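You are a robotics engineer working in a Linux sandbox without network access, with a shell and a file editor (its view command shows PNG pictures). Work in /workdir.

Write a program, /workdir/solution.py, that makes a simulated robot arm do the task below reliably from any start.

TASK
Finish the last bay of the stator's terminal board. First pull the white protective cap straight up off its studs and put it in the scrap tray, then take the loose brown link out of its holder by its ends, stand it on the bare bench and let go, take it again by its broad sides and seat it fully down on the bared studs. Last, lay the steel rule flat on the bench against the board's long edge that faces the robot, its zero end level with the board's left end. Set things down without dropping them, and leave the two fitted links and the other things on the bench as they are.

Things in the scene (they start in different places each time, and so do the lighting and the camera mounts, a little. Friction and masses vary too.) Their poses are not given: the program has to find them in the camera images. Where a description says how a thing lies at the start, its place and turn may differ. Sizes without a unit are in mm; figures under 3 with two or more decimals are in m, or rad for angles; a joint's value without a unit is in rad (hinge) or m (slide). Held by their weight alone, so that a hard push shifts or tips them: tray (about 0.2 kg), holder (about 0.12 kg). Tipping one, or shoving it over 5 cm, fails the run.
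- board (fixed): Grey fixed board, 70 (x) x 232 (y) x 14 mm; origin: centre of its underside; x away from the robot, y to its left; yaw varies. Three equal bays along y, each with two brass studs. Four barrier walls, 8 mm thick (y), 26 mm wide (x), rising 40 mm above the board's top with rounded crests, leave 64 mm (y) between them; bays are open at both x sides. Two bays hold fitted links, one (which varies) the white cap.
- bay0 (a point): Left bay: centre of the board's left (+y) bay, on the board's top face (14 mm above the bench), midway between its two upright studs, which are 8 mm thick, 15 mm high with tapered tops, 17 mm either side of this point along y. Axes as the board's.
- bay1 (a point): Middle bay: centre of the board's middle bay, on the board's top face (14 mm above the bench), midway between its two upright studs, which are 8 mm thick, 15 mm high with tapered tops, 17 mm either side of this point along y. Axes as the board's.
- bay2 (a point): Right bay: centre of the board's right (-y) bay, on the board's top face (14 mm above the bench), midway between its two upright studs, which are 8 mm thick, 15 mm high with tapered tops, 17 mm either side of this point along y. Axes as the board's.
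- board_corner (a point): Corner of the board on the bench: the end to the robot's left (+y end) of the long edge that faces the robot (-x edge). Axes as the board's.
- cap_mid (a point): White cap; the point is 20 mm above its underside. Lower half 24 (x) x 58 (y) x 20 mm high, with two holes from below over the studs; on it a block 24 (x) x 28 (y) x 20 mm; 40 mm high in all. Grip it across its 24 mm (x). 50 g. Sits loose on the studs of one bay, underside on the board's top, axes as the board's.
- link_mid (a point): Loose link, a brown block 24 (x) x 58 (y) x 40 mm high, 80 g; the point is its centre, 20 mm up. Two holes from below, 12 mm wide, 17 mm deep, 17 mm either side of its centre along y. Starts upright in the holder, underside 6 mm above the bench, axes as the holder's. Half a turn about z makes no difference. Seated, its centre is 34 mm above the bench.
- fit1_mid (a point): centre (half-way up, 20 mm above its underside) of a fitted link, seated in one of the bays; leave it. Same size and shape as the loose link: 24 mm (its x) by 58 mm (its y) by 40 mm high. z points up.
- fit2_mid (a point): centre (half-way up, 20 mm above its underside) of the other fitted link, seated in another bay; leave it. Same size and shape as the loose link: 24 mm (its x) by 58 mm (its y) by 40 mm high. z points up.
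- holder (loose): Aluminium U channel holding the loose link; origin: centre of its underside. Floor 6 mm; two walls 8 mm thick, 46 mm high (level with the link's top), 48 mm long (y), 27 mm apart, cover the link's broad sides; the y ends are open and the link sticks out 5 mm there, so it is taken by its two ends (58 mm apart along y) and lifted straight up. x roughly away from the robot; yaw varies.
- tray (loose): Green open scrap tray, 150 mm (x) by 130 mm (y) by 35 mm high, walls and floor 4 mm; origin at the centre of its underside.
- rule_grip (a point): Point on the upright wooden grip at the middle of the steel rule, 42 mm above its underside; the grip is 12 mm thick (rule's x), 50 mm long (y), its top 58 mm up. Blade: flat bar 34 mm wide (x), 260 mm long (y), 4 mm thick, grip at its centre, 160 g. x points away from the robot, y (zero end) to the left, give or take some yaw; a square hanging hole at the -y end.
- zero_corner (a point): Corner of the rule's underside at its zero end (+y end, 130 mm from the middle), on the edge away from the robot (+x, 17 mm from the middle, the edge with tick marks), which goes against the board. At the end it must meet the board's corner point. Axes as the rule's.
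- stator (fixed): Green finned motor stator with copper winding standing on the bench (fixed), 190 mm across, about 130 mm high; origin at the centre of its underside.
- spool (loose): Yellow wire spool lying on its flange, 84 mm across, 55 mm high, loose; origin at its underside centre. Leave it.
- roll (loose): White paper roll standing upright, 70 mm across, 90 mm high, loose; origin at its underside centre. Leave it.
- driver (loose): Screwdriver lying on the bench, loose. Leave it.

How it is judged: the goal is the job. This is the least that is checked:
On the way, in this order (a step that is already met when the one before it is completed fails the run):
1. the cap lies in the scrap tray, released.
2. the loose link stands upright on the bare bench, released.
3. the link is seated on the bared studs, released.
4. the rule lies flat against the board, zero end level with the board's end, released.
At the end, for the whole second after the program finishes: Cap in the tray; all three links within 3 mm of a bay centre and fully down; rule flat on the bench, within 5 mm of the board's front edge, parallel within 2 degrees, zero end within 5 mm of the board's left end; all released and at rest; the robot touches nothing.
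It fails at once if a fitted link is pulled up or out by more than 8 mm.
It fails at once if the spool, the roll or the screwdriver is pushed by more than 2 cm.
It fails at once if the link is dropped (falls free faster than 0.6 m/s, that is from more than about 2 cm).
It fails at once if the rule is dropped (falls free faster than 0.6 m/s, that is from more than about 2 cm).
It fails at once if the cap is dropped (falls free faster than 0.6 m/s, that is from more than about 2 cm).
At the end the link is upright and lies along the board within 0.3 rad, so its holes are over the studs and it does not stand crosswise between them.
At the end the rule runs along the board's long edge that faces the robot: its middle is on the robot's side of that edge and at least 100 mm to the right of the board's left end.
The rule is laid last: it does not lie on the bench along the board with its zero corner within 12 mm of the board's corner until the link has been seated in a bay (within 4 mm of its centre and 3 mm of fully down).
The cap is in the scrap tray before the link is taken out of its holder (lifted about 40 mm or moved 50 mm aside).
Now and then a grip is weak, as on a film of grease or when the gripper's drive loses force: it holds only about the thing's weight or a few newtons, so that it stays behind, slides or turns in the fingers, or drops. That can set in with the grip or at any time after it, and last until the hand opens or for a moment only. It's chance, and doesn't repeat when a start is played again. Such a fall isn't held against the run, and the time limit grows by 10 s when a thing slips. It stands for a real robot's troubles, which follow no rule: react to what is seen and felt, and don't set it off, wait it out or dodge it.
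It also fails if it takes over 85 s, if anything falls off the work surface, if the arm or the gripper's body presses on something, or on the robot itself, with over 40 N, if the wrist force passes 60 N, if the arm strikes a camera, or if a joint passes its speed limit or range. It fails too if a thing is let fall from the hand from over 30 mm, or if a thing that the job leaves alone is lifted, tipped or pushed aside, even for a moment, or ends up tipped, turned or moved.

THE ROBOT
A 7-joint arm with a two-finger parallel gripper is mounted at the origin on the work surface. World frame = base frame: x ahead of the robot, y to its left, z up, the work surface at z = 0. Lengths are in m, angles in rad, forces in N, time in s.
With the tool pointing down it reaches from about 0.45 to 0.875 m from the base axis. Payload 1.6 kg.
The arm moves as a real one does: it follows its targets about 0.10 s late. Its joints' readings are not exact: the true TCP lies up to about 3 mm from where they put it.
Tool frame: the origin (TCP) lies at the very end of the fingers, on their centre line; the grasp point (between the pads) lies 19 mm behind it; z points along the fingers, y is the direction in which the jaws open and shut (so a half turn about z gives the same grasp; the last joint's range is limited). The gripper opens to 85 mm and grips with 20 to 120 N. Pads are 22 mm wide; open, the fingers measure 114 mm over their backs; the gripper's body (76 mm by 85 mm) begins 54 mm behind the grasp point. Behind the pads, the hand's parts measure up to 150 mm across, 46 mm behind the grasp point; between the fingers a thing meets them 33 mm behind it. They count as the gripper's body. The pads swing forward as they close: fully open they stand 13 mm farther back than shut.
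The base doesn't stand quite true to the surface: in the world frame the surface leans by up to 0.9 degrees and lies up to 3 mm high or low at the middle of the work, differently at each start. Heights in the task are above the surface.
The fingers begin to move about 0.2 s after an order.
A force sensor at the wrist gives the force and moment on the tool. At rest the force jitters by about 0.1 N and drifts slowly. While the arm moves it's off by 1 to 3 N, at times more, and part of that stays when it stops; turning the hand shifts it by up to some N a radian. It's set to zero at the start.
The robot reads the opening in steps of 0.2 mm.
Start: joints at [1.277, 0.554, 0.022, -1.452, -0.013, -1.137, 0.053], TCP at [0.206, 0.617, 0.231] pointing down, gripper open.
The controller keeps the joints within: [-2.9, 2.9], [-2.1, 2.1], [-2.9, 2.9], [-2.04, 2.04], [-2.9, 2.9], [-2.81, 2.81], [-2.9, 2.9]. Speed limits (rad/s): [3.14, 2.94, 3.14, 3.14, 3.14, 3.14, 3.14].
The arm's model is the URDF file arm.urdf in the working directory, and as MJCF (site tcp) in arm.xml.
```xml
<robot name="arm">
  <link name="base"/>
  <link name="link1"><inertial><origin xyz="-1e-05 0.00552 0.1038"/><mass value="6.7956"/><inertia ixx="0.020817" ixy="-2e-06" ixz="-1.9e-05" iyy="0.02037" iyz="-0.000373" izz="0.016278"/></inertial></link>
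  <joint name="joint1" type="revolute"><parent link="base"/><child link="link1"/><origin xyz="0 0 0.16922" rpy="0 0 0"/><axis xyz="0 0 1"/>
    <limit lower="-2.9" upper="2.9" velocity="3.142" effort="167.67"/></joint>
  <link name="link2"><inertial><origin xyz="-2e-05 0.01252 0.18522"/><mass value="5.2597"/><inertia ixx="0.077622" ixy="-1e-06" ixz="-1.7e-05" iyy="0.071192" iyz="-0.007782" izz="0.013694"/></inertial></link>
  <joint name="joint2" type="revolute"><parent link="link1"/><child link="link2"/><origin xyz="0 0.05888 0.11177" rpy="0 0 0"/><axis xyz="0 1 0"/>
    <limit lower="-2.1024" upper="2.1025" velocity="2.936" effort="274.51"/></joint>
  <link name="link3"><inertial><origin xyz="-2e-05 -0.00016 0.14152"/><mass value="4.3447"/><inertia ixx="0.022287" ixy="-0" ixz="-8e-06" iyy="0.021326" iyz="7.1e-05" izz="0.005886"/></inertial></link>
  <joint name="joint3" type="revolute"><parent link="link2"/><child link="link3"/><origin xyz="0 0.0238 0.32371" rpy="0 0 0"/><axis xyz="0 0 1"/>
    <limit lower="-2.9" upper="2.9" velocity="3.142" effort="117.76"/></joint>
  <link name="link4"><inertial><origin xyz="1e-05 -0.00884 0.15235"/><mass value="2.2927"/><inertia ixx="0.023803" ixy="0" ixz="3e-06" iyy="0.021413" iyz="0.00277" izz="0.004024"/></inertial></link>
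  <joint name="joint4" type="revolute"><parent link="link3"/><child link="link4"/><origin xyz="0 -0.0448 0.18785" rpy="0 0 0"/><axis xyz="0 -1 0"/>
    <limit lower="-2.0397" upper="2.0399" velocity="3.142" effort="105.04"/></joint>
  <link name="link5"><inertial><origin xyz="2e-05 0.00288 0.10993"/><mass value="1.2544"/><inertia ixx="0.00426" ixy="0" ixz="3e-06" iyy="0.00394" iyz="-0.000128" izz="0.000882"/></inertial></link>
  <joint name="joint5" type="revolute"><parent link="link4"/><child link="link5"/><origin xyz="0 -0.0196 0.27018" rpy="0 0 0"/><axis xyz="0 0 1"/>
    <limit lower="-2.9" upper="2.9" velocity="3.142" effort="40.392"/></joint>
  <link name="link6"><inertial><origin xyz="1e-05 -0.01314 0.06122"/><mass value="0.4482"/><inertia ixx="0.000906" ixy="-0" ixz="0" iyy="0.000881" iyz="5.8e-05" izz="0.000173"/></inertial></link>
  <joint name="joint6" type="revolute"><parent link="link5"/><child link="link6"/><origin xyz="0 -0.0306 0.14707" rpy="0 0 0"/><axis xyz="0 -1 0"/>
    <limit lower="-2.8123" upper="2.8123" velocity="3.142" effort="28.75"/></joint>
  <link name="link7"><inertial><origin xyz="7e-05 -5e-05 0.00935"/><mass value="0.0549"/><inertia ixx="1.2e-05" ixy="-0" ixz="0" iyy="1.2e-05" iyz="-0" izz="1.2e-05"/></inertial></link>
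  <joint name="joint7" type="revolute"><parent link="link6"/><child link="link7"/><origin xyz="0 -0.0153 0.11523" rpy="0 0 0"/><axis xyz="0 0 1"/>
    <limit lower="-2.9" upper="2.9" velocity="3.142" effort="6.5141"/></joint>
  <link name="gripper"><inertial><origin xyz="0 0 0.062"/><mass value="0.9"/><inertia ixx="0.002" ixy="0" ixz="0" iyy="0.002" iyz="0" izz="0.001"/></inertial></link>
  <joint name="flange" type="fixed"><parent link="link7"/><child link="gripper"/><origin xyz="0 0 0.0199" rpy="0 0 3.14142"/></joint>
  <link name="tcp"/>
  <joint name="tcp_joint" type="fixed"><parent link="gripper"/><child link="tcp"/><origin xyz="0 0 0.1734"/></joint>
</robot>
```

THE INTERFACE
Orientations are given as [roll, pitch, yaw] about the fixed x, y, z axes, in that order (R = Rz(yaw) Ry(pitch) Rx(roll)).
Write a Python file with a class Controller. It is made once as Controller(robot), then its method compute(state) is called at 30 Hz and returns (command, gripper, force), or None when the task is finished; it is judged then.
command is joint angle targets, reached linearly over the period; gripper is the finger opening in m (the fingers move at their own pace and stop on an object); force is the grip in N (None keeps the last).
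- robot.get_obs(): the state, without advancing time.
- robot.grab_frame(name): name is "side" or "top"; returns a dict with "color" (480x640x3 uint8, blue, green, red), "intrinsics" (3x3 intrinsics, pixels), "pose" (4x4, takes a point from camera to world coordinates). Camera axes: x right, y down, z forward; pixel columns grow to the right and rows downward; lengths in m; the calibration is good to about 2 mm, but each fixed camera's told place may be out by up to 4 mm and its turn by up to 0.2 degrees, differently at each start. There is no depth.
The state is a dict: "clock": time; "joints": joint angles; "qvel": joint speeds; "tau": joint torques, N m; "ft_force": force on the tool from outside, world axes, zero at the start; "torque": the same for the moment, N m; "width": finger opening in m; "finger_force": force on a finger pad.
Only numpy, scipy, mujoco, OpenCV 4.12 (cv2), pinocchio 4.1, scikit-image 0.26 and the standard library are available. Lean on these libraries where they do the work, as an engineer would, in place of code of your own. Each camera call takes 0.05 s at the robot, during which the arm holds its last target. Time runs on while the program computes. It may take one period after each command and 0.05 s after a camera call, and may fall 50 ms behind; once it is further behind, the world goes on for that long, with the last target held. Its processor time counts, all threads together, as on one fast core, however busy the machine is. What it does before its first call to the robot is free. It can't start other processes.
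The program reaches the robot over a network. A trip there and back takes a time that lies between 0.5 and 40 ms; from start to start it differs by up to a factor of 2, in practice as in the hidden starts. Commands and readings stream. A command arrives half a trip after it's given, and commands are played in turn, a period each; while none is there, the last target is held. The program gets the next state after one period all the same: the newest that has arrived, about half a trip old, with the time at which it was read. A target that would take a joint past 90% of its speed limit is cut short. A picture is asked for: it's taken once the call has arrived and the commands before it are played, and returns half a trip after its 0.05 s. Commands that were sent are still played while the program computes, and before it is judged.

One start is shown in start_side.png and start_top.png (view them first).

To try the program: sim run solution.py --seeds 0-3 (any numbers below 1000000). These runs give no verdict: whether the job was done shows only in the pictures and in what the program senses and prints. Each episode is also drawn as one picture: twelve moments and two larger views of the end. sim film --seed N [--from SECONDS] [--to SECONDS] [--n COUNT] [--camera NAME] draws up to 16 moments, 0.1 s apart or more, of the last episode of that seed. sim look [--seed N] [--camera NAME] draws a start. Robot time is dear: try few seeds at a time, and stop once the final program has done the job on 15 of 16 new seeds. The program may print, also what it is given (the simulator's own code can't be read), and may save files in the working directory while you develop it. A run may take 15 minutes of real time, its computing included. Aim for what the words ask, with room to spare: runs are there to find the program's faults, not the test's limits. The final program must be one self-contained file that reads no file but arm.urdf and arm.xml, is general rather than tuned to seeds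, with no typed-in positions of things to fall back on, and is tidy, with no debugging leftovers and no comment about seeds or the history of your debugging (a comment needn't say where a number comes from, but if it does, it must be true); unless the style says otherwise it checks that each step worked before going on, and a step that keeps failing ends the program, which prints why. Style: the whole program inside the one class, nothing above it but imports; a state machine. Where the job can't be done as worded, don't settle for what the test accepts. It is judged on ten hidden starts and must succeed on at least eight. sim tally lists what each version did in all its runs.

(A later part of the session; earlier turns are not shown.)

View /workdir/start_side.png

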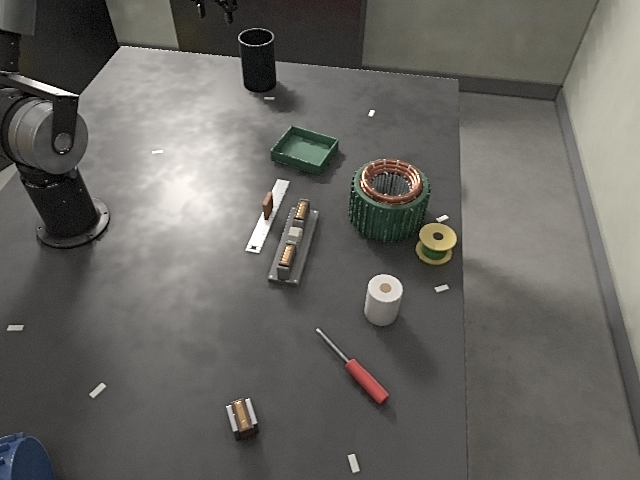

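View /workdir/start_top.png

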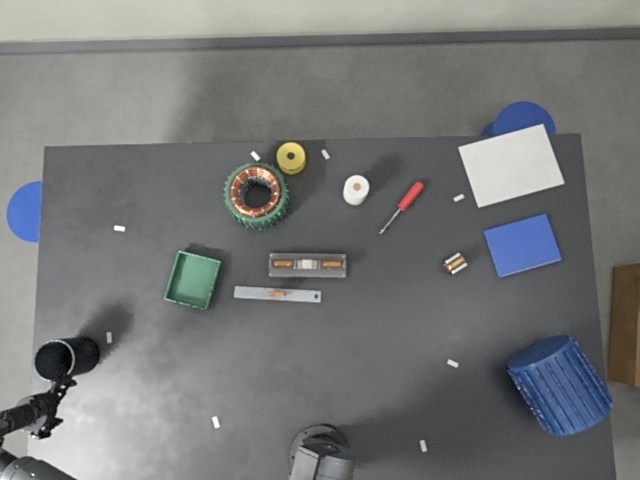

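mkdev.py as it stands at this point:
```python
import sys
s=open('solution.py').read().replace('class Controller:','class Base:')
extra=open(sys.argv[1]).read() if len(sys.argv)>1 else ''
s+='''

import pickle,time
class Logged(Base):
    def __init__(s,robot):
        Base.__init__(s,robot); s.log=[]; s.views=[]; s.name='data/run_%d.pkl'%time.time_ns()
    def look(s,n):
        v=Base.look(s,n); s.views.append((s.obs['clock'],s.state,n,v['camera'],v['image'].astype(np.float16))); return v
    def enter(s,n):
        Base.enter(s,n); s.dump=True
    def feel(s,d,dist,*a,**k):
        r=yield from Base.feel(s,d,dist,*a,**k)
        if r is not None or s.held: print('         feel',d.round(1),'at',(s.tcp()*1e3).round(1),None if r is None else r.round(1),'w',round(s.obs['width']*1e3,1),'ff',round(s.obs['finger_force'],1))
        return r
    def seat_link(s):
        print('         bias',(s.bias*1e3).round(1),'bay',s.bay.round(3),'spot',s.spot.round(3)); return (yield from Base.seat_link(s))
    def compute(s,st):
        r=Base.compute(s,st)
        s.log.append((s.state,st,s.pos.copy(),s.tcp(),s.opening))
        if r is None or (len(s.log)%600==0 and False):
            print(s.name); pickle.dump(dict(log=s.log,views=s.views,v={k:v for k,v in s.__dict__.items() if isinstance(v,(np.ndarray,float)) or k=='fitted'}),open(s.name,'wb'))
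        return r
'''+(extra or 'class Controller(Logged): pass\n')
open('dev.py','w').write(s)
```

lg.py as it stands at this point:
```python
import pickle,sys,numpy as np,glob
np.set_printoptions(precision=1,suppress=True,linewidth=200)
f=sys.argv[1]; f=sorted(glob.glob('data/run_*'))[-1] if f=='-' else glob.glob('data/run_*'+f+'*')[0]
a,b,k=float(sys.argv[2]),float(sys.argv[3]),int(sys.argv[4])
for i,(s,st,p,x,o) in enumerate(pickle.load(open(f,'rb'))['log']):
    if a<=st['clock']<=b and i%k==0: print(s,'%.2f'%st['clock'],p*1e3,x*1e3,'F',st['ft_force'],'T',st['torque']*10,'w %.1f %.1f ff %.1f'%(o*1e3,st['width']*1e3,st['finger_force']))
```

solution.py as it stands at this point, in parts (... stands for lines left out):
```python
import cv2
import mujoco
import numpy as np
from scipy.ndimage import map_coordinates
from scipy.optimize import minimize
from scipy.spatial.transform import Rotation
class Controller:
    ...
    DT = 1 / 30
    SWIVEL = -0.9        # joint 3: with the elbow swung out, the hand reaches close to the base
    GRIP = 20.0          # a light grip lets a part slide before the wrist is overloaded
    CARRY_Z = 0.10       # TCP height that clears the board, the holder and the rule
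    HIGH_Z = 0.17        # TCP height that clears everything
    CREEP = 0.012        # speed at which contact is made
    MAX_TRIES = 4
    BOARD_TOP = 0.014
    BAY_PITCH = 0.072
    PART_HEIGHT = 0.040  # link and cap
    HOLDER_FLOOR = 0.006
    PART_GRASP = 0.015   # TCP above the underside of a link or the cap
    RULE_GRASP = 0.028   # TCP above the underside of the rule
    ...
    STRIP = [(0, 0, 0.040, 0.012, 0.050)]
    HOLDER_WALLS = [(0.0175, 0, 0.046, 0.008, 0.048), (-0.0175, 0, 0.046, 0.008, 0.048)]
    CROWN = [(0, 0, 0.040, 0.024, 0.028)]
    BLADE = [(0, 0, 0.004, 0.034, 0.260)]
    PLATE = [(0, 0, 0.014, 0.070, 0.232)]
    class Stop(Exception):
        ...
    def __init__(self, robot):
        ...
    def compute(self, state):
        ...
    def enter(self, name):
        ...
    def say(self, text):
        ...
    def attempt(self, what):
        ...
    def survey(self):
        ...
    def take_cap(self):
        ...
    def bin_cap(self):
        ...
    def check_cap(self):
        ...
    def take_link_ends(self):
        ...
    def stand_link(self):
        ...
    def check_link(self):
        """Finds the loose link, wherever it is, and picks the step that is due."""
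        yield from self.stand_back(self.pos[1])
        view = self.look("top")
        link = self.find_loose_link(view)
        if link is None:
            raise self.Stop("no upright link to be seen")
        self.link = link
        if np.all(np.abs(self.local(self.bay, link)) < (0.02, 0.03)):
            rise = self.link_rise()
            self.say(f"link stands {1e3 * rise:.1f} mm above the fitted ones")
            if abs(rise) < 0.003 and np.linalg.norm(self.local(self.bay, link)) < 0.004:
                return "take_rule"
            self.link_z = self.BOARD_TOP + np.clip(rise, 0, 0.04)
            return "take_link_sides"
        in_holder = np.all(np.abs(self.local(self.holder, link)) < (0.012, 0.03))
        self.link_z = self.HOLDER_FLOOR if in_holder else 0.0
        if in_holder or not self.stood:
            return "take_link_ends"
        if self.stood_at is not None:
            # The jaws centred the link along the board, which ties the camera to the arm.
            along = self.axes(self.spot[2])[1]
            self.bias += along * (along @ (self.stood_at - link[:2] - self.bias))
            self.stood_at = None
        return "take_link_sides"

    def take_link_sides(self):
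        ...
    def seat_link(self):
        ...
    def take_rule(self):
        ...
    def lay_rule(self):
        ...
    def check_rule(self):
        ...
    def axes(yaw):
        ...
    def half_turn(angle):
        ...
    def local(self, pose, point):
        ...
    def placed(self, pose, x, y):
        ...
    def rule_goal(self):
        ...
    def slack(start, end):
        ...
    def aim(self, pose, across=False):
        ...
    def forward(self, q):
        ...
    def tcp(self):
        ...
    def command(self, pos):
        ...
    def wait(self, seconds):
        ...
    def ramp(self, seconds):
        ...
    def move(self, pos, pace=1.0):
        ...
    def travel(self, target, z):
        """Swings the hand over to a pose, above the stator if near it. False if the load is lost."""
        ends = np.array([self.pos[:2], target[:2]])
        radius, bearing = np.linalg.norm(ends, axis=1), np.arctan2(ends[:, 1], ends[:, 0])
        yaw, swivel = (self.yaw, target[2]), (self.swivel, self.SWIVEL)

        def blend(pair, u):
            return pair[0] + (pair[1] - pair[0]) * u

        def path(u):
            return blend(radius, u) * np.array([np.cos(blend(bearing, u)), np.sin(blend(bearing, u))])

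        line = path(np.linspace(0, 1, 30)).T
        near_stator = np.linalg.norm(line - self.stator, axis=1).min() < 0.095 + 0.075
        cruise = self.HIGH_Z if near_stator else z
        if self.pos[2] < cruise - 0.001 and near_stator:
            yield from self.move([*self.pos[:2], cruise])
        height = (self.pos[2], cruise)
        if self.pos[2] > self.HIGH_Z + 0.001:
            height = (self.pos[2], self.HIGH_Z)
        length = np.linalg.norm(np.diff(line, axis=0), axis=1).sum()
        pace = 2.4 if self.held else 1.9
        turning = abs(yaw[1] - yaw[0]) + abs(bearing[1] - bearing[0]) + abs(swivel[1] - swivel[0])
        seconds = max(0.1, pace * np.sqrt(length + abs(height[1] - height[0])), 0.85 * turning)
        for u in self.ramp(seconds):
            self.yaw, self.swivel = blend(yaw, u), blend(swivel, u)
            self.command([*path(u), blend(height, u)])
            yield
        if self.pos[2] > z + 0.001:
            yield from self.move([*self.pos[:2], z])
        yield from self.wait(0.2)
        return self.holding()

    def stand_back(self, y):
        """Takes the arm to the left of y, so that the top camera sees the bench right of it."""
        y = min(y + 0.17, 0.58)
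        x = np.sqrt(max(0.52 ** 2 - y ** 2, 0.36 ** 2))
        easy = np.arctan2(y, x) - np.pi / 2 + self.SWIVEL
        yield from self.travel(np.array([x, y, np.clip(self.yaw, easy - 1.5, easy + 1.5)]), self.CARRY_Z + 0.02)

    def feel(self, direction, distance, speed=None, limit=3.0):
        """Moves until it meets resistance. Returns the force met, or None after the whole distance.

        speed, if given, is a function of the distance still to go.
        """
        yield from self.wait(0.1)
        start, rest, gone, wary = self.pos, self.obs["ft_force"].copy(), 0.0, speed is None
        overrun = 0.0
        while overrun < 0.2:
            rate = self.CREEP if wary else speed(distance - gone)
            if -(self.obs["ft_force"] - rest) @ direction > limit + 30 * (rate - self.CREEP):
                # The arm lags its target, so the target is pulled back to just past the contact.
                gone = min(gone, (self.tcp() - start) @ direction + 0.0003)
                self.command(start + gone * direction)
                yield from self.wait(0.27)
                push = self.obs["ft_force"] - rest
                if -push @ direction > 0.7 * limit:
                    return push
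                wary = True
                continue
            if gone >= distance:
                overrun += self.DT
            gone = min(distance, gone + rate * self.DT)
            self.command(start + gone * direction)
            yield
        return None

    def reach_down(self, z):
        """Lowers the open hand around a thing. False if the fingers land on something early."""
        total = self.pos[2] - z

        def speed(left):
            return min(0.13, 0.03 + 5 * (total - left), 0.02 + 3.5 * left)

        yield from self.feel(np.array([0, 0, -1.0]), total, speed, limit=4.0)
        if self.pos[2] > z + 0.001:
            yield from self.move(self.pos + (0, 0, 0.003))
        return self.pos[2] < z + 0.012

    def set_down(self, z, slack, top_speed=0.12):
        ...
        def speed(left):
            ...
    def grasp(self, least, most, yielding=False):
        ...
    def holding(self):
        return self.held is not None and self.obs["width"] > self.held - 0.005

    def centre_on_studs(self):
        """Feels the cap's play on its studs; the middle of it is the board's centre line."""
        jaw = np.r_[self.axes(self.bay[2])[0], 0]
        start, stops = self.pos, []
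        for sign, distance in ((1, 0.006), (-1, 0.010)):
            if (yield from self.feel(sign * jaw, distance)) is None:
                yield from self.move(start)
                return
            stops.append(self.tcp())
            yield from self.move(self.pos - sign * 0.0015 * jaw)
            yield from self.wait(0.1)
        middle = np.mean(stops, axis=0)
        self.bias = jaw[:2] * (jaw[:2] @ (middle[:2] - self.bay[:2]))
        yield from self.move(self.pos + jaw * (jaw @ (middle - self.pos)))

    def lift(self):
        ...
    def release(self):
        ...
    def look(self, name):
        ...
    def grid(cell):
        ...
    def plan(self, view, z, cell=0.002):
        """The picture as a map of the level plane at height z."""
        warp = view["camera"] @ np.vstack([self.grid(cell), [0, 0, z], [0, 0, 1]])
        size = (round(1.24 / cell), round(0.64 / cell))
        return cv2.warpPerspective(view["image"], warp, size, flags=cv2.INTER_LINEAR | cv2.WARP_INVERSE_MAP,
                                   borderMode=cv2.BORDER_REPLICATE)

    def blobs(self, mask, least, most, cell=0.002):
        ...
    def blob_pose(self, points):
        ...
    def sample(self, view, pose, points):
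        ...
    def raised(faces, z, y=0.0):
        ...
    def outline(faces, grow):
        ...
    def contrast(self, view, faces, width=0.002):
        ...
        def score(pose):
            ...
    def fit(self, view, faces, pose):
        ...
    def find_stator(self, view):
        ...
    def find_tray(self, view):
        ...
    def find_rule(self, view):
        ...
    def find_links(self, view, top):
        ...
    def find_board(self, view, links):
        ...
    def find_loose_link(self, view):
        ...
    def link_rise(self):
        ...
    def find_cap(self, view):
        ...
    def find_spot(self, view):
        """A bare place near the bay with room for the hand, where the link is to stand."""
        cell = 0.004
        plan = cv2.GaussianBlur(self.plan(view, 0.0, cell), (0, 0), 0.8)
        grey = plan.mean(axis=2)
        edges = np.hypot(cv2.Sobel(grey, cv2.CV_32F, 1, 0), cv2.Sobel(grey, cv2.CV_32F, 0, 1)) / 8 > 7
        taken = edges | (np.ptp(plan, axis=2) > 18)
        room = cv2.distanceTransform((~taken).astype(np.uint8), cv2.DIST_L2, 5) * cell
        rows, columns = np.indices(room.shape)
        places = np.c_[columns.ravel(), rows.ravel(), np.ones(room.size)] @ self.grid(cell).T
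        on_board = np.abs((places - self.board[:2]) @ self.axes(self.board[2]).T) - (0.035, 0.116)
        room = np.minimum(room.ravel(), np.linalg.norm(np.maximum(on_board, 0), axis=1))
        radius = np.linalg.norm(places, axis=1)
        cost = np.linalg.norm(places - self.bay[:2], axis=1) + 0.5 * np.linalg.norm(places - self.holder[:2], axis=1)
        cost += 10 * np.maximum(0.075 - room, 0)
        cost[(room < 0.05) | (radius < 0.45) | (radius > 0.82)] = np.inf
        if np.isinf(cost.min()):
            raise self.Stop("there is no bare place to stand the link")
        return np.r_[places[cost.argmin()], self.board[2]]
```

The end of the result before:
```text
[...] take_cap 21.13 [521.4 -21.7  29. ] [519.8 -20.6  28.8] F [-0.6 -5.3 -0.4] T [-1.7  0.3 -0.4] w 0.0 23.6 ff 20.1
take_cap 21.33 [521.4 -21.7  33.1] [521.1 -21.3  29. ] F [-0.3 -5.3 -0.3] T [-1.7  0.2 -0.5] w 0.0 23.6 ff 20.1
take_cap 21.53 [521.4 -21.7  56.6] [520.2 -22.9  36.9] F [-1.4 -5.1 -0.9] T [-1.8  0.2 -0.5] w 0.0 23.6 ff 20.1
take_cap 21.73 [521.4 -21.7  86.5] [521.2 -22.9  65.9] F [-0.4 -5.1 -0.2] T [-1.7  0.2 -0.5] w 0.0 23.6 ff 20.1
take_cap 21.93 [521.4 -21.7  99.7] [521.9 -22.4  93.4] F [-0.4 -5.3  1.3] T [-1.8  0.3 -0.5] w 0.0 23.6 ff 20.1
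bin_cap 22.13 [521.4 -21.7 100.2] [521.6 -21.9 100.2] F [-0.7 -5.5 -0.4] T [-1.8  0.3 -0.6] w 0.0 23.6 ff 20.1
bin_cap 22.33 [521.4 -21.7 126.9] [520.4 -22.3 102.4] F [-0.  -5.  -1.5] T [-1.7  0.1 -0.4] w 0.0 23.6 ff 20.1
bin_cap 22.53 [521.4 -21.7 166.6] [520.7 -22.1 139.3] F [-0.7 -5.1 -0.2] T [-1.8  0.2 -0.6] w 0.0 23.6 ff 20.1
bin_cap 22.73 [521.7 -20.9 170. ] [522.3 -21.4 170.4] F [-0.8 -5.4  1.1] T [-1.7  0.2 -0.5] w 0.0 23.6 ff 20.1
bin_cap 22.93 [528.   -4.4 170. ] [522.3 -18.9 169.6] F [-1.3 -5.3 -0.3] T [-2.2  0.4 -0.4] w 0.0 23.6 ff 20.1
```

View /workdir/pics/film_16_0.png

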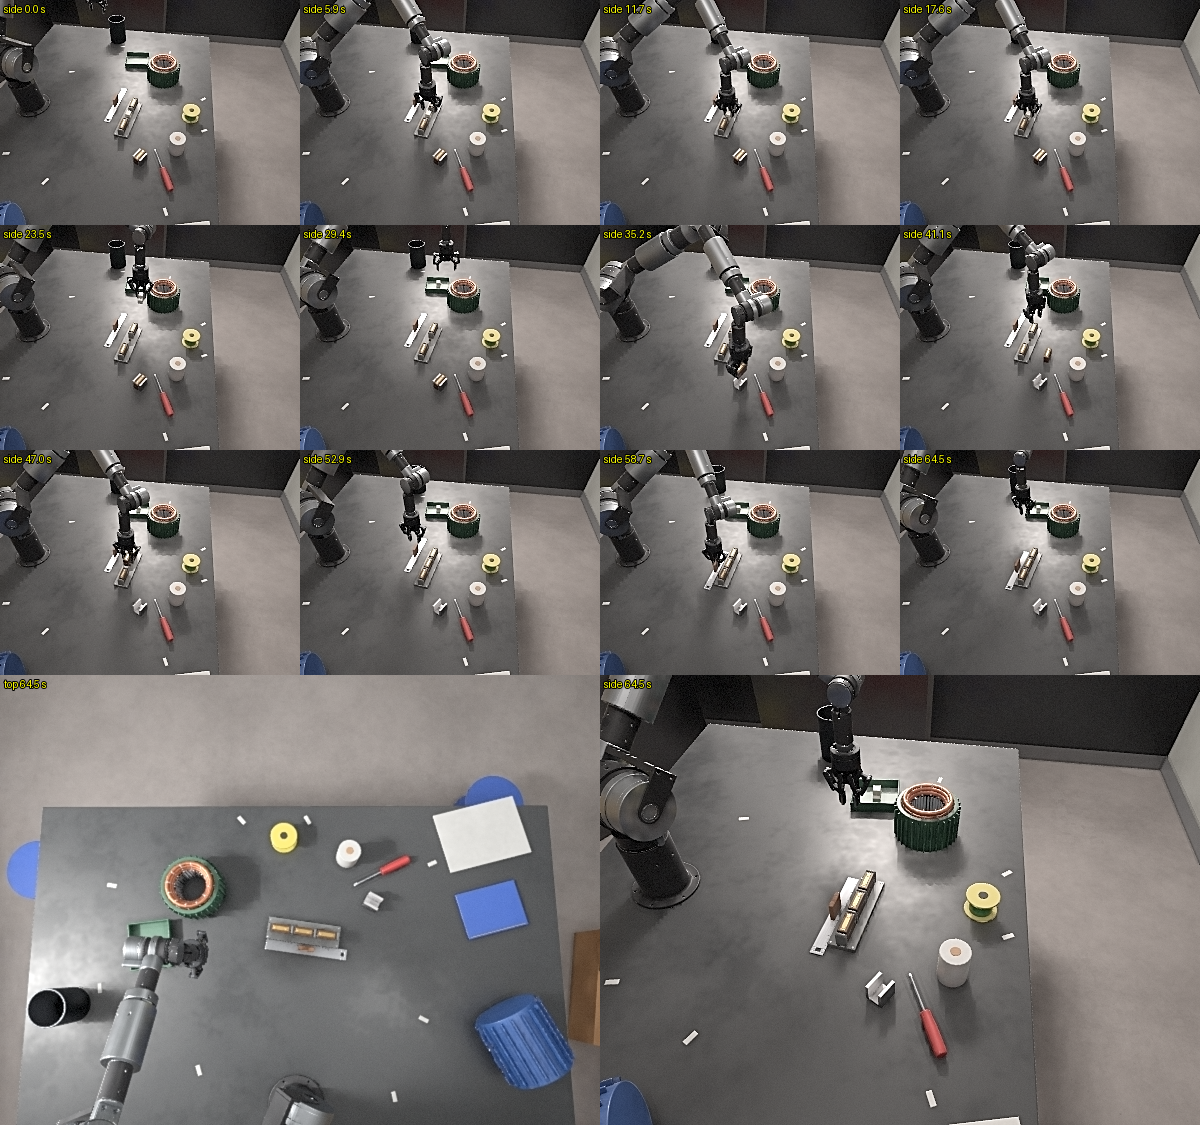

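```bash
cd /workdir; cat > ed.py <<'E'
s=open('solution.py').read()
def rep(a,b):
    global s
    assert s.count(a)==1,a
    s=s.replace(a,b)
def between(a,b,new):
    global s
    i=s.index(a); j=s.index(b,i); s=s[:i]+new+s[j:]
def save(): open('solution.py','w').write(s)
E
python - <<'E'
from ed import *
between("    def feel(","    def reach_down",'''    def feel(self, direction, distance, speed=None, limit=3.0):
        """Moves until it meets resistance, and returns that force.

        Returns None after the whole distance, or once the load is lost. speed, if given,
        is a function of the distance still to go.
        """
        yield from self.wait(0.1)
        start, rest = self.pos, self.obs["ft_force"].copy()
        gone, overrun, touches = 0.0, 0.0, 0
        while overrun < 0.2 and (self.held is None or self.holding()):
            rate = speed(distance - gone) if speed and not touches else self.CREEP
            if -(self.obs["ft_force"] - rest) @ direction > limit + 30 * (rate - self.CREEP):
                # The arm lags its target, so the target is pulled back to just past the contact.
                touches += 1
                gone = min(gone, (self.tcp() - start) @ direction + 0.0004 * touches)
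                self.command(start + gone * direction)
                yield from self.wait(0.27)
                push = self.obs["ft_force"] - rest
                if -push @ direction > 0.6 * limit or touches > 4:
                    return push
                continue
            if gone >= distance:
                overrun += self.DT
            gone = min(distance, gone + rate * self.DT)
            self.command(start + gone * direction)
            yield
        return None

''')
rep("""        return self.held is not None and self.obs["width"] > self.held - 0.005
""","""        if self.held is None or self.obs["width"] < 0.004:
            return False
        return self.obs["width"] > self.held - 0.003 or self.obs["finger_force"] > 3
""")
rep("""        start, stops = self.pos, []
""","""        yield from self.move(self.pos + (0, 0, 0.003))
        yield from self.wait(0.2)
        start, stops = self.pos, []
""")
rep("""            yield from self.move(self.pos - sign * 0.0015 * jaw)
            yield from self.wait(0.1)
""","""            yield from self.move(self.pos - sign * 0.002 * jaw)
            yield from self.wait(0.1)
""")
rep("""        turning = abs(yaw[1] - yaw[0]) + abs(bearing[1] - bearing[0]) + abs(swivel[1] - swivel[0])
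        seconds = max(0.1, pace * np.sqrt(length + abs(height[1] - height[0])), 0.85 * turning)
""","""        wrist_turn = abs(np.diff(bearing) + np.diff(swivel) - np.diff(yaw))[0]
        seconds = max(0.1, pace * np.sqrt(length + abs(height[1] - height[0])), 0.25 + 0.85 * wrist_turn,
                      2.5 * abs(swivel[1] - swivel[0]))
""")
rep("y = min(y + 0.17, 0.58)","y = min(y + 0.17, 0.5)")
rep("abs(rise) < 0.003","rise < 0.006")
rep("round(0.64 / cell)","round(0.74 / cell)")
rep("""        radius = np.linalg.norm(places, axis=1)
""","""        room = np.minimum(room, np.linalg.norm(places - self.stator, axis=1) - 0.095 - 0.03)
        radius = np.linalg.norm(places, axis=1)
""")
save()
E
OMP_NUM_THREADS=1 python offline.py | grep -c board; python mkdev.py; sim run dev.py --seeds 1-4
```

```text
12
seed 1: ran (54.42 s)
  peaks (forces smoothed over 0.04 s; joint_speed as a share of its limit): {'wrist_N': 21.32, 'joint_speed': 0.6}
  printed:
      0.0 s  take_cap
             feel [1.  0.1 0. ] at [513.1 210.6  31.6] [-4.8  0.2  0.5] w 23.6 ff 20.1
             feel [-1.  -0.1 -0. ] at [508.7 210.8  32.6] [ 4.7 -0.8 -0.7] w 23.6 ff 19.7
      9.7 s  bin_cap
             feel [ 0.  0. -1.] at [468.4 443.1  19.7] [-0.7  0.5  6.2] w 23.6 ff 21.2
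     14.3 s  check_cap
     18.2 s  take_link_ends
     22.0 s  stand_link
             feel [ 0.  0. -1.] at [642.1 100.3  13.3] [-2.   0.9 12.6] w 57.6 ff 23.1
     27.6 s  check_link
     28.8 s  take_link_sides
     33.7 s  seat_link
             bias [ 2.9 -5.9] bay [0.509 0.21  0.139] spot [0.64  0.1   0.139]
             feel [ 0.  0. -1.] at [511.9 204.5  30.7] [-2.5  1.7 19.9] w 23.8 ff 23.4
     38.7 s  check_link
     39.9 s  link stands 1.0 mm above the fitted ones
     39.9 s  take_rule
     44.9 s  lay_rule
             feel [ 0.  0. -1.] at [466.6 110.7  27.7] [-0.9  1.8  9.7] w 11.7 ff 21.9
             feel [1.  0.1 0. ] at [471.8 111.   29.2] [-3.9  0.   0.2] w 11.7 ff 20.6
             feel [ 0.  0. -1.] at [471.7 111.8  27.5] [-2.2  1.2 16.3] w 11.7 ff 23.3
     51.6 s  check_rule
     53.0 s  rule off by -0.6 mm across, 0.5 mm along, -0.2 deg
     53.0 s  done
    data/run_1799222790083714858.pkl
seed 2: ran (54.18 s)
  peaks (forces smoothed over 0.04 s; joint_speed as a share of its limit): {'wrist_N': 15.99, 'joint_speed': 0.59}
  printed:
      0.0 s  take_cap
             feel [ 1.  -0.1  0. ] at [701.9  12.6  31.9] [-2.4 -0.9  1.4] w 23.6 ff 20.3
             feel [-1.   0.1 -0. ] at [701.5  13.1  32.8] [ 3.1 -0.9  0.6] w 23.6 ff 20.2
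     10.6 s  bin_cap
             feel [ 0.  0. -1.] at [488.4 325.7  20.4] [-2.8  1.1 16.3] w 23.6 ff 22.4
     16.7 s  check_cap
     20.4 s  take_link_ends
     24.1 s  stand_link
             feel [ 0.  0. -1.] at [583.5 -31.5  25.3] [-1.5  1.6 13.3] w 57.1 ff 30.7
     28.5 s  check_link
     29.6 s  take_link_sides
     34.5 s  seat_link
             bias [-5.  -1.4] bay [ 0.706  0.012 -0.127] spot [ 0.588 -0.032 -0.127]
             feel [ 0.  0. -1.] at [701.3  10.5  30.2] [-3.8  3.2  9.5] w 23.6 ff 22.9
     39.4 s  check_link
     40.6 s  link stands 1.0 mm above the fitted ones
     40.6 s  take_rule
     45.1 s  lay_rule
             feel [ 0.  0. -1.] at [642.2   3.7  29. ] [-0.5  2.  16.7] w 11.7 ff 24.5
             feel [ 1.  -0.1  0. ] at [646.1   2.8  30.7] [-4.   1.1  0.2] w 11.7 ff 22.7
             feel [ 0.  0. -1.] at [646.3   3.3  29. ] [-2.2  0.5 13. ] w 11.7 ff 24.8
     51.3 s  check_rule
     52.7 s  rule off by -1.2 mm across, -0.6 mm along, 0.3 deg
     52.7 s  done
    data/run_1799222790069264368.pkl
seed 3: ran (49.74 s)
  peaks (forces smoothed over 0.04 s; joint_speed as a share of its limit): {'wrist_N': 20.29, 'joint_speed': 0.59}
  printed:
      0.0 s  take_cap
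             feel [1. 0. 0.] at [611.7 -32.   31.9] [-2.9  0.3  0.6] w 23.6 ff 19.9
             feel [-1. -0. -0.] at [607.4 -31.2  32.5] [ 3.3 -2.  -0.1] w 23.6 ff 20.1
      9.4 s  bin_cap
             feel [ 0.  0. -1.] at [458.7 296.1  18. ] [-1.1  1.1  9.9] w 23.6 ff 21.4
     14.6 s  check_cap
     16.9 s  take_link_ends
     20.8 s  stand_link
             feel [ 0.  0. -1.] at [ 545.7 -192.4   17.1] [-0.1  1.5  8.3] w 57.5 ff 22.3
     24.7 s  check_link
     25.8 s  take_link_sides
     30.8 s  seat_link
             bias [-2.4  2. ] bay [ 0.612 -0.032  0.022] spot [ 0.548 -0.192  0.022]
             feel [ 0.  0. -1.] at [609.7 -30.2  31. ] [0.3 1.  6.4] w 23.6 ff 21.8
     35.8 s  check_link
     36.9 s  link stands 1.0 mm above the fitted ones
     36.9 s  take_rule
     41.3 s  lay_rule
             feel [ 0.  0. -1.] at [550.5  26.6  28.7] [-1.3  1.8 10.7] w 11.6 ff 23.5
             feel [1. 0. 0.] at [556.5  26.1  30.1] [-3.4  0.7 -0.1] w 11.6 ff 22.1
             feel [ 0.  0. -1.] at [556.3  27.   28.8] [-3.2  0.2 13.2] w 11.6 ff 23.9
     46.9 s  check_rule
     48.3 s  rule off by -0.7 mm across, -0.2 mm along, 0.5 deg
     48.3 s  done
    data/run_1799222790114845450.pkl
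seed 4: ran (62.43 s)
  peaks (forces smoothed over 0.04 s; joint_speed as a share of its limit): {'wrist_N': 14.23, 'joint_speed': 0.6}
  printed:
      0.0 s  take_cap
             feel [ 1.  -0.1  0. ] at [675.4   5.   32. ] [-4.4  2.7  0.6] w 23.6 ff 20.0
             feel [-1.   0.1 -0. ] at [671.3   6.6  32.6] [ 3.8 -2.2 -0.5] w 23.6 ff 19.7
      9.4 s  bin_cap
             feel [ 0.  0. -1.] at [544.8 406.6  19.3] [-0.9  0.6  9.1] w 23.6 ff 21.6
     15.8 s  check_cap
     18.8 s  take_link_ends
     22.6 s  stand_link
             feel [ 0.  0. -1.] at [571.1  84.1  14. ] [-1.8  2.  12.8] w 57.6 ff 23.0
     28.3 s  check_link
     29.4 s  take_link_sides
     34.4 s  the thing slipped out of the fingers
     35.0 s  check_link
     36.1 s  take_link_sides
     40.7 s  seat_link
             bias [-1.5 -3.4] bay [ 0.674  0.006 -0.13 ] spot [ 0.572  0.084 -0.13 ]
             feel [ 0.  0. -1.] at [673.    1.8  28.7] [0.1 1.2 8.7] w 23.6 ff 21.8
     46.8 s  check_link
     48.9 s  link stands -1.0 mm above the fitted ones
     48.9 s  take_rule
     53.6 s  lay_rule
             feel [ 0.  0. -1.] at [604.4 -75.9  27.4] [-0.4  1.3 12. ] w 11.7 ff 22.1
             feel [ 1.  -0.1  0. ] at [610.3 -77.   28.9] [-3.1  1.2 -0.1] w 11.7 ff 21.0
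             feel [ 0.  0. -1.] at [610.4 -76.6  27.3] [-1.6 -0.3 10.4] w 11.7 ff 22.8
     59.6 s  check_rule
     61.0 s  rule off by -1.5 mm across, -0.1 mm along, 0.3 deg
     61.0 s  done
    data/run_1799222789974767650.pkl
seed 1 drawn, picture: /workdir/pics/film_20_1.png
seed 2 drawn, picture: /workdir/pics/film_20_2.png
seed 3 drawn, picture: /workdir/pics/film_20_3.png
seed 4 drawn, picture: /workdir/pics/film_20_4.png
4 run
```

```bash
cd /workdir; python lg.py 069264368 5.6 10.4 3; echo; python lg.py 069264368 22 28 4; echo; python lg.py 974767650 32 35 3
```

```bash
cd /workdir; sim film --seed 2 --from 22.5 --to 28.5 --n 12
```

```text
take_cap 5.62 [704.7  11.9  29. ] [703.6  12.1  28.5] F [-11.4   1.7   8.5] T [ 2.8 18.2  0.6] w 20.0 27.5 ff 4.6
take_cap 5.72 [703.6  12.   29. ] [702.1  12.2  27.9] F [-11.2   1.6   8.8] T [ 3.1 18.2  0.6] w 17.0 24.5 ff 4.7
take_cap 5.83 [703.   12.1  29. ] [701.8  12.2  27.9] F [-6.3  1.7  5.2] T [2.9 9.8 0.6] w 14.0 23.6 ff 19.4
take_cap 5.92 [702.7  12.1  29. ] [701.8  12.2  27.9] F [-4.8  1.   4.8] T [2.1 7.  0.3] w 0.0 23.6 ff 19.4
take_cap 6.03 [702.7  12.1  29.2] [701.7  12.3  27.9] F [-4.4  1.5  1.7] T [2.5 6.5 0.4] w 0.0 23.6 ff 19.5
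take_cap 6.12 [702.7  12.1  31.8] [701.7  12.2  28. ] F [-4.6  1.3 -1. ] T [1.6 6.9 0.4] w 0.0 23.6 ff 19.6
take_cap 6.22 [702.7  12.1  32. ] [701.8  12.3  29.2] F [-6.8  1.4 -1.5] T [ 2.  11.   0.6] w 0.0 23.6 ff 19.7
take_cap 6.33 [702.7  12.1  32. ] [701.8  12.4  30.9] F [-7.3  1.2 -1.7] T [ 1.5 12.5  0.6] w 0.0 23.6 ff 19.7
take_cap 6.42 [702.7  12.1  32. ] [701.8  12.4  31.2] F [-7.2  1.1 -1.3] T [ 1.8 12.3  0.7] w 0.0 23.6 ff 19.8
take_cap 6.53 [703.5  12.   32. ] [701.8  12.4  31.2] F [-7.3  1.2 -1.3] T [ 1.9 12.2  0.8] w 0.0 23.6 ff 19.8
take_cap 6.62 [704.7  11.9  32. ] [701.8  12.4  31.2] F [-6.8  0.7 -1.7] T [ 1.  11.3  0.8] w 0.0 23.6 ff 19.8
take_cap 6.72 [705.9  11.7  32. ] [701.9  12.7  31.7] F [-9.6 -0.5 -2.2] T [-2.3 17.3  1. ] w 0.0 23.6 ff 19.8
take_cap 6.83 [702.3  12.2  32. ] [702.   12.7  31.7] F [-12.5  -0.6   0.2] T [-1.9 23.3  0.9] w 0.0 23.6 ff 20.1
take_cap 6.92 [702.3  12.2  32. ] [701.8  12.4  31.4] F [-5.6  2.  -0.2] T [3.3 9.3 0.3] w 0.0 23.6 ff 20.0
take_cap 7.03 [702.3  12.2  32. ] [701.7  12.3  31.6] F [-4.8  1.4 -1.2] T [1.6 7.4 0.3] w 0.0 23.6 ff 20.0
take_cap 7.12 [703.5  12.   32. ] [701.8  12.3  31.7] F [-5.3  1.3 -1. ] T [1.9 8.2 0.3] w 0.0 23.6 ff 20.0
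take_cap 7.22 [704.7  11.9  32. ] [701.8  12.3  31.7] F [-8.5  0.2 -1.7] T [-0.3 14.5  0.5] w 0.0 23.6 ff 19.9
take_cap 7.33 [702.7  12.1  32. ] [702.   12.7  32. ] F [-11.7  -1.1  -1.5] T [-3.  20.7  0.9] w 0.0 23.6 ff 20.0
take_cap 7.42 [702.7  12.1  32. ] [701.9  12.6  31.9] F [-7.9  1.6  0.5] T [ 2.9 13.3  0.5] w 0.0 23.6 ff 20.3
take_cap 7.53 [702.7  12.1  32. ] [701.8  12.5  31.8] F [-7.2  2.5  0.3] T [ 4.2 12.2  0.4] w 0.0 23.6 ff 20.2
take_cap 7.62 [703.9  12.   32. ] [701.8  12.4  31.8] F [-7.4  2.5 -0.1] T [ 4.1 12.1  0.4] w 0.0 23.6 ff 20.2
take_cap 7.72 [705.   11.8  32. ] [701.9  12.4  31.8] F [-9.5  1.5 -1.3] T [ 2.7 16.7  0.5] w 0.0 23.6 ff 20.0
take_cap 7.83 [703.1  12.1  32. ] [701.9  12.6  31.9] F [-11.3  -0.3  -0.3] T [-1.5 20.1  0.8] w 0.0 23.6 ff 20.2
take_cap 7.92 [703.1  12.1  32. ] [701.9  12.5  31.9] F [-8.9  1.1  1.3] T [ 1.4 15.3  0.6] w 0.0 23.6 ff 20.4
take_cap 8.03 [703.5  12.   32. ] [701.9  12.5  31.8] F [-8.6  1.7  1.1] T [ 2.8 14.8  0.5] w 0.0 23.6 ff 20.4
take_cap 8.12 [704.7  11.9  32. ] [701.9  12.5  31.8] F [-8.5  1.8  1.1] T [ 3.  14.9  0.6] w 0.0 23.6 ff 20.4
take_cap 8.22 [703.5  12.   32. ] [702.   12.6  31.9] F [-11.8  -0.7  -1.5] T [-2.1 21.   0.9] w 0.0 23.6 ff 20.0
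take_cap 8.32 [703.5  12.   32. ] [701.9  12.6  31.9] F [-10.2  -0.1  -0.2] T [-1.1 17.9  0.7] w 0.0 23.6 ff 20.3
take_cap 8.43 [703.5  12.   32. ] [701.9  12.6  31.9] F [-9.7  0.1  0.4] T [-0.5 17.   0.8] w 0.0 23.6 ff 20.3
take_cap 8.53 [702.1  12.2  32. ] [701.9  12.6  31.9] F [-9.4  0.3  0.3] T [-0.3 16.7  0.8] w 0.0 23.6 ff 20.3
take_cap 8.62 [701.5  12.3  32. ] [701.8  12.4  31.7] F [-6.6  2.1 -0.1] T [ 3.9 10.9  0.3] w 0.0 23.6 ff 20.2
take_cap 8.72 [701.5  12.3  32. ] [701.7  12.2  31.8] F [-4.5  1.2 -1.3] T [1.7 7.  0.4] w 0.0 23.6 ff 20.1
take_cap 8.82 [701.1  12.3  32. ] [701.7  12.1  31.9] F [-4.4  1.1 -1.1] T [1.6 6.5 0.2] w 0.0 23.6 ff 20.1
take_cap 8.93 [699.9  12.5  32. ] [701.7  12.1  31.9] F [-3.5  1.2 -0.6] T [1.8 4.6 0.4] w 0.0 23.6 ff 20.2
take_cap 9.03 [701.1  12.3  32. ] [701.4  12.   32. ] F [-1.3  0.2 -0.4] T [ 0.2 -0.1 -0. ] w 0.0 23.6 ff 20.2
take_cap 9.12 [701.1  12.3  32. ] [700.9  12.2  32.3] F [-1.3  0.1 -0.3] T [-0.2  0.   0. ] w 0.0 23.6 ff 20.2
take_cap 9.22 [701.1  12.3  32. ] [701.4  12.8  32.7] F [-0.9  0.2 -0.6] T [-0.  -0.1  0.1] w 0.0 23.6 ff 20.2
take_cap 9.32 [701.7  12.2  32. ] [701.5  13.2  32.8] F [-1.2  0.2 -0.4] T [-0.2  0.2  0. ] w 0.0 23.6 ff 20.2
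take_cap 9.43 [703.1  12.1  32. ] [701.5  13.4  32.7] F [-3.1 -0.5  0.1] T [-2.   3.7  0.2] w 0.0 23.6 ff 20.3
take_cap 9.53 [703.1  12.1  32. ] [701.7  13.2  32.2] F [-5.9 -0.9 -0. ] T [-2.   9.2  0.5] w 0.0 23.6 ff 20.3
take_cap 9.62 [702.1  12.2  32. ] [701.8  12.7  31.6] F [-6.9  0.3  1. ] T [ 0.3 11.1  0.7] w 0.0 23.6 ff 20.4
take_cap 9.72 [701.6  12.2  32. ] [701.8  12.7  31.6] F [-6.   0.4  0.5] T [0.3 9.5 0.5] w 0.0 23.6 ff 20.4
take_cap 9.82 [701.6  12.2  34.4] [701.7  12.3  31.4] F [-4.1  1.2 -0.2] T [1.9 5.9 0.4] w 0.0 23.6 ff 20.3
take_cap 9.93 [701.6  12.2  42.4] [701.7  12.   32. ] F [-4.5  0.8 -1.4] T [1.2 5.8 0.3] w 0.0 23.6 ff 20.2
take_cap 10.03 [701.6  12.2  55.6] [701.4  11.4  37.2] F [-2.8  2.4 -0.9] T [2.4 2.6 0.3] w 0.0 23.6 ff 20.2
take_cap 10.12 [701.6  12.2  71.3] [701.5  10.9  49. ] F [-1.  -0.1 -0.9] T [ 0.1 -0.1 -0.1] w 0.0 23.6 ff 20.3
take_cap 10.22 [701.6  12.2  85.7] [702.   11.5  65.2] F [-1.4 -0.1 -0.3] T [ 0.  -0.1  0.1] w 0.0 23.6 ff 20.3
take_cap 10.32 [701.6  12.2  95.6] [702.4  12.   81.5] F [-0.6 -0.3 -0.6] T [0. 0. 0.] w 0.0 23.6 ff 20.3

take_link_ends 22.12 [ 490.2 -422.2   21. ] [ 490.5 -422.    22.9] F [-1.  -0.3  0.4] T [ 0. -0.  0.] w 85.0 85.0 ff 0.0
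take_link_ends 22.26 [ 490.2 -422.2   21. ] [ 490.3 -422.1   21. ] F [-1.1 -0.4  0.1] T [ 0.1 -0.1 -0.1] w 85.0 85.0 ff 0.0
take_link_ends 22.39 [ 490.2 -422.2   21. ] [ 490.4 -422.1   21. ] F [-0.9 -0.2  0.2] T [ 0.1 -0.2 -0.1] w 77.0 85.0 ff 0.0
take_link_ends 22.52 [ 490.2 -422.2   21. ] [ 490.4 -422.1   21. ] F [-1.  -0.3  0.2] T [ 0.1 -0.1 -0.3] w 66.3 85.0 ff 0.0
take_link_ends 22.66 [ 490.2 -422.2   21. ] [ 490.4 -422.1   21. ] F [-1.  -0.2 -0. ] T [ 0.1 -0.  -0. ] w 55.7 75.8 ff 0.0
take_link_ends 22.79 [ 490.2 -422.2   21. ] [ 490.4 -422.1   21. ] F [-1.1 -0.4  0.1] T [ 0.1  0.  -0.1] w 45.0 65.1 ff 0.0
take_link_ends 22.93 [ 490.2 -422.2   21. ] [ 490.4 -422.3   21.2] F [0.1 0.4 6.1] T [ 3.2 -2.6 -0.2] w 34.3 57.6 ff 22.2
take_link_ends 23.06 [ 490.2 -422.2   21. ] [ 490.4 -422.4   21.2] F [-0.7 -0.2  4.9] T [ 1.3 -1.3 -0.1] w 0.0 57.6 ff 22.0
take_link_ends 23.19 [ 490.2 -422.2   21.3] [ 490.3 -422.4   21.2] F [-0.6 -0.1  4.8] T [ 1.4 -1.5 -0.1] w 0.0 57.6 ff 22.0
take_link_ends 23.32 [ 490.2 -422.2   27.7] [ 490.3 -422.4   21.2] F [-0.7 -0.3  3.8] T [ 0.8 -1.  -0.1] w 0.0 57.6 ff 21.9
take_link_ends 23.46 [ 490.2 -422.2   44. ] [ 489.1 -422.2   25.4] F [-0.9 -0.1 -1. ] T [ 0.3 -0.1 -0. ] w 0.0 57.5 ff 21.6
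take_link_ends 23.59 [ 490.2 -422.2   66.2] [ 488.3 -422.3   41.7] F [ 0.  -0.2 -0.4] T [ 0.2 -0.1 -0.2] w 0.0 57.5 ff 21.6
take_link_ends 23.73 [ 490.2 -422.2   86.3] [ 489.3 -423.1   65.5] F [-0.6 -0.3 -0.1] T [ 0.1 -0.1 -0. ] w 0.0 57.5 ff 21.6
take_link_ends 23.86 [ 490.2 -422.2   97.7] [ 490.2 -423.1   86.7] F [-0.6 -0.6  0.1] T [ 0.2  0.  -0.1] w 0.0 57.5 ff 21.6
take_link_ends 23.99 [ 490.2 -422.2  100. ] [ 490.6 -422.8   98.4] F [-1.3 -0.5 -0.1] T [ 0.3 -0.2 -0.1] w 0.0 57.5 ff 21.6
stand_link 24.12 [ 490.2 -422.2  100. ] [ 490.2 -422.4  100.3] F [-0.9 -0.2 -0.5] T [ 0.3  0.1 -0.1] w 0.0 57.5 ff 21.6
stand_link 24.26 [ 492.5 -418.5  100. ] [ 490.2 -422.2  100.3] F [-1.  -0.5 -0.7] T [ 0.1  0.2 -0.1] w 0.0 57.8 ff 7.0
stand_link 24.39 [ 501.7 -403.3  100. ] [ 492.7 -418.9  100.1] F [-1.4 -1.1 -0.5] T [-0.3  0.1 -0. ] w 0.0 57.1 ff 29.4
stand_link 24.52 [ 518.5 -372.7  100. ] [ 500.8 -404.3   98.9] F [-1.7 -2.4 -0.6] T [-0.7  0.3 -0.1] w 0.0 57.1 ff 29.4
stand_link 24.66 [ 539.8 -326.8  100. ] [ 517.2 -374.6   98.9] F [-0.8 -1.6 -0.8] T [-0.5  0.1 -0. ] w 0.0 57.1 ff 29.4
stand_link 24.79 [ 560.5 -269.   100. ] [ 538.5 -329.5   99.1] F [-0.6 -1.2 -2. ] T [-0.4 -0.1 -0.1] w 0.0 57.1 ff 29.4
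stand_link 24.93 [ 576.1 -205.9  100. ] [ 559.6 -272.2   99.2] F [-1.1  0.8 -1.9] T [-0.2 -0.2 -0.1] w 0.0 57.1 ff 29.4
stand_link 25.06 [ 584.5 -145.1  100. ] [ 575.8 -208.8   99.3] F [-1.6 -0.1 -1. ] T [ 0.3 -0.3  0. ] w 0.0 57.1 ff 29.4
stand_link 25.19 [586.7 -94.1 100. ] [ 584.7 -147.3   99.5] F [ 1.   0.6 -1.6] T [ 0.5 -0.3 -0. ] w 0.0 57.1 ff 29.4
stand_link 25.32 [585.5 -57.9 100. ] [587.2 -95.1  99.6] F [-2.  -0.1 -2.1] T [ 0.7 -0.4 -0.1] w 0.0 57.1 ff 29.4
stand_link 25.46 [583.9 -38.  100. ] [586.1 -57.6  99.7] F [-1.5  0.3 -0.9] T [ 0.9 -0.1 -0.2] w 0.0 57.1 ff 29.4
stand_link 25.59 [583.3 -31.7 100. ] [584.4 -36.7  99.7] F [-1.1  0.7 -0.2] T [ 1.  -0.  -0.1] w 0.0 57.1 ff 29.4
stand_link 25.73 [583.2 -31.4 100. ] [583.4 -31.1  99.8] F [-0.9 -0.1 -0.5] T [ 0.5 -0.  -0.1] w 0.0 57.1 ff 29.4
stand_link 25.86 [583.2 -31.4 100. ] [583.2 -31.3  99.8] F [-0.7 -0.7 -0.7] T [ 0.1  0.1 -0.2] w 0.0 57.1 ff 29.4
stand_link 25.99 [583.2 -31.4  99. ] [583.2 -31.3  99.9] F [-0.7 -0.7 -0.7] T [0.1 0.  0. ] w 0.0 57.1 ff 29.4
stand_link 26.12 [583.2 -31.4  93. ] [583.3 -31.6  99.7] F [-1.1 -0.7 -0.2] T [ 0.1  0.1 -0. ] w 0.0 57.1 ff 29.4
stand_link 26.26 [583.2 -31.4  82. ] [583.7 -31.3  94.6] F [-1.3 -0.7 -0.3] T [ 0.  -0.1 -0.2] w 0.0 57.1 ff 29.4
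stand_link 26.39 [583.2 -31.4  66. ] [583.6 -31.3  83. ] F [-1.  -0.5 -0.4] T [ 0.1  0.1 -0.2] w 0.0 57.1 ff 29.4
stand_link 26.52 [583.2 -31.4  51. ] [583.1 -31.5  66.5] F [-0.6 -0.5 -0.4] T [ 0.2  0.  -0.1] w 0.0 57.1 ff 29.4
stand_link 26.66 [583.2 -31.4  40.9] [582.7 -31.7  50.9] F [-0.4  0.2 -0.7] T [ 0.1 -0.1 -0.1] w 0.0 57.1 ff 29.4
stand_link 26.79 [583.2 -31.4  34.2] [582.8 -31.7  40.6] F [-0.8 -0.8  0. ] T [ 0.1 -0.  -0.1] w 0.0 57.1 ff 29.4
stand_link 26.93 [583.2 -31.4  29.8] [583.2 -31.5  34.4] F [-1.4 -0.4 -1.1] T [ 0.1 -0.  -0.2] w 0.0 57.1 ff 29.4
stand_link 27.06 [583.2 -31.4  26.9] [583.3 -31.4  30.2] F [-0.8 -0.1 -0.6] T [ 0.2 -0.1 -0.1] w 0.0 57.1 ff 29.4
stand_link 27.19 [583.2 -31.4  25. ] [583.3 -31.3  27.3] F [-0.6 -0.6 -0.9] T [ 0.1  0.  -0.2] w 0.0 57.1 ff 29.4
stand_link 27.32 [583.2 -31.4  25. ] [583.3 -31.4  25.4] F [-2.  -0.4  8. ] T [2.8 1.2 0.1] w 0.0 57.1 ff 30.3
stand_link 27.46 [583.2 -31.4  25. ] [583.5 -31.5  25.3] F [-2.2  1.  12.5] T [6.6 1.8 0.3] w 0.0 57.1 ff 30.7
stand_link 27.59 [583.2 -31.4  25. ] [583.5 -31.5  25.3] F [-2.2  1.  12.5] T [6.7 1.8 0.2] w 75.6 57.1 ff 30.7
stand_link 27.73 [583.2 -31.4  25. ] [583.5 -31.5  25.3] F [-2.2  0.9 12.6] T [6.6 1.8 0.2] w 75.6 57.1 ff 30.7
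stand_link 27.86 [583.2 -31.4  25. ] [583.4 -31.6  25.2] F [-0.6 -0.8  0.8] T [-0.1 -0.2 -0.1] w 75.6 63.1 ff 0.0
stand_link 27.99 [583.2 -31.4  26.2] [583.4 -31.6  25.1] F [-1.  -0.4 -0. ] T [ 0.2  0.1 -0. ] w 75.6 75.7 ff 0.0

take_link_sides 32.05 [571.9  84.   20.4] [571.4  83.8  27.9] F [2.3 1.8 0.1] T [ 0.6 -0.6 -0.3] w 50.0 50.0 ff 0.0
take_link_sides 32.15 [571.9  84.   17. ] [571.7  83.8  22.3] F [ 2.1  2.2 -0.8] T [ 0.6 -0.5 -0.3] w 50.0 50.0 ff 0.0
take_link_sides 32.25 [571.9  84.   15. ] [571.9  84.   18.6] F [ 2.2  1.7 -0.2] T [ 0.5 -0.6 -0.2] w 50.0 50.0 ff 0.0
take_link_sides 32.35 [571.9  84.   15. ] [572.   84.   16.1] F [ 2.5  1.8 -0. ] T [ 0.7 -0.6 -0.4] w 50.0 50.0 ff 0.0
take_link_sides 32.45 [571.9  84.   15. ] [571.9  84.   15.2] F [ 2.1  1.8 -0.2] T [ 0.6 -0.6 -0.2] w 50.0 50.0 ff 0.0
take_link_sides 32.55 [571.9  84.   15. ] [572.   84.   15.2] F [ 2.   1.8 -0. ] T [ 0.7 -0.6 -0.3] w 44.7 50.0 ff 0.0
take_link_sides 32.65 [571.9  84.   15. ] [572.   84.   15.2] F [ 2.   1.9 -0. ] T [ 0.6 -0.6 -0.5] w 36.7 50.0 ff 0.0
take_link_sides 32.75 [571.9  84.   15. ] [572.   84.   15.2] F [ 2.2  1.8 -0. ] T [ 0.7 -0.5 -0.3] w 28.7 49.5 ff 0.0
take_link_sides 32.85 [571.9  84.   15. ] [572.   84.   15.2] F [ 2.1  1.8 -0.1] T [ 0.6 -0.7 -0.2] w 20.7 41.7 ff 0.0
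take_link_sides 32.95 [571.9  84.   15. ] [572.   84.   15.2] F [ 2.1  1.7 -0.1] T [ 0.7 -0.5 -0.2] w 12.7 33.7 ff 0.0
take_link_sides 33.05 [571.9  84.   15. ] [572.   84.   15.2] F [ 2.1  1.7 -0. ] T [ 0.7 -0.5 -0.4] w 4.7 25.7 ff 0.0
take_link_sides 33.15 [571.9  84.   15. ] [572.   84.   15.3] F [1.1 2.7 7.8] T [ 2.4  2.  -0.4] w 0.0 23.6 ff 22.2
take_link_sides 33.25 [571.9  84.   15. ] [572.   83.9  15.2] F [2.5 1.9 1. ] T [ 1.3 -0.8 -0.4] w 0.0 23.6 ff 21.2
take_link_sides 33.35 [571.9  84.   15. ] [572.   83.9  15.2] F [ 2.2  1.8 -0.6] T [ 0.6 -0.5 -0.2] w 0.0 24.0 ff 7.5
take_link_sides 33.45 [571.9  84.   17.2] [572.   83.9  15.2] F [ 2.   1.9 -0.6] T [ 0.8 -0.5 -0.3] w 0.0 24.0 ff 6.6
take_link_sides 33.55 [571.9  84.   24.6] [572.   83.9  15.3] F [ 1.9  2.3 -1.2] T [ 0.9 -0.5 -0.5] w 0.0 24.0 ff 6.6
take_link_sides 33.65 [571.9  84.   37.7] [571.4  82.9  19.1] F [ 2.1  2.1 -0.9] T [ 0.6 -0.8 -0.4] w 0.0 24.0 ff 5.8
take_link_sides 33.75 [571.9  84.   54.6] [570.7  81.9  29.6] F [ 2.4  2.5 -0.5] T [ 0.6 -0.7 -0.4] w 0.0 24.0 ff 4.1
take_link_sides 33.85 [571.9  84.   71.9] [571.1  82.1  45.7] F [ 3.5  2.6 -1.1] T [ 0.2 -1.  -0.4] w 0.0 21.6 ff 0.0
take_link_sides 33.95 [571.9  84.   86.6] [571.7  82.5  63.8] F [2.  1.4 0. ] T [ 0.7 -0.7 -0.3] w 0.0 5.4 ff 0.0
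take_link_sides 34.05 [571.9  84.   96. ] [572.   82.8  80.6] F [ 2.3  2.1 -0.3] T [ 0.6 -0.5 -0.2] w 0.0 0.0 ff 0.0
take_link_sides 34.15 [571.9  84.   99.7] [572.3  83.2  93. ] F [ 1.9  1.6 -0.2] T [ 0.5 -0.5 -0.3] w 0.0 0.0 ff 0.0
take_link_sides 34.25 [571.9  84.  100. ] [572.3  83.6  99.2] F [2.  2.  0.6] T [ 0.7 -0.6 -0.3] w 0.0 0.0 ff 0.0
take_link_sides 34.35 [571.9  84.  100. ] [572.   83.6 100.2] F [ 2.   1.6 -0.2] T [ 0.6 -0.6 -0.3] w 42.0 0.0 ff 0.0
take_link_sides 34.45 [571.9  84.  100. ] [571.8  83.7 100.2] F [ 2.1  1.6 -0.3] T [ 0.7 -0.7 -0.3] w 42.0 0.0 ff 0.0
take_link_sides 34.55 [571.9  84.  100. ] [571.8  83.7 100. ] F [ 2.1  1.7 -0. ] T [ 0.8 -0.7 -0.4] w 42.0 0.0 ff 0.0
take_link_sides 34.65 [571.9  84.  100. ] [571.8  83.8 100. ] F [ 2.1  1.8 -0.1] T [ 0.5 -0.6 -0.4] w 42.0 9.5 ff 0.0
take_link_sides 34.75 [571.9  84.  100. ] [571.9  83.8 100. ] F [ 2.1  1.7 -0.1] T [ 0.6 -0.5 -0.3] w 42.0 24.5 ff 0.0
take_link_sides 34.85 [571.9  84.  100. ] [571.9  83.9 100. ] F [ 2.2  1.7 -0.1] T [ 0.5 -0.7 -0.2] w 42.0 39.4 ff 0.0
take_link_sides 34.95 [571.9  84.  100. ] [571.9  83.9 100. ] F [ 2.2  1.8 -0. ] T [ 0.7 -0.6 -0.3] w 42.0 42.0 ff 0.0
```

```text
picture: /workdir/pics/part_0_2.png
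```

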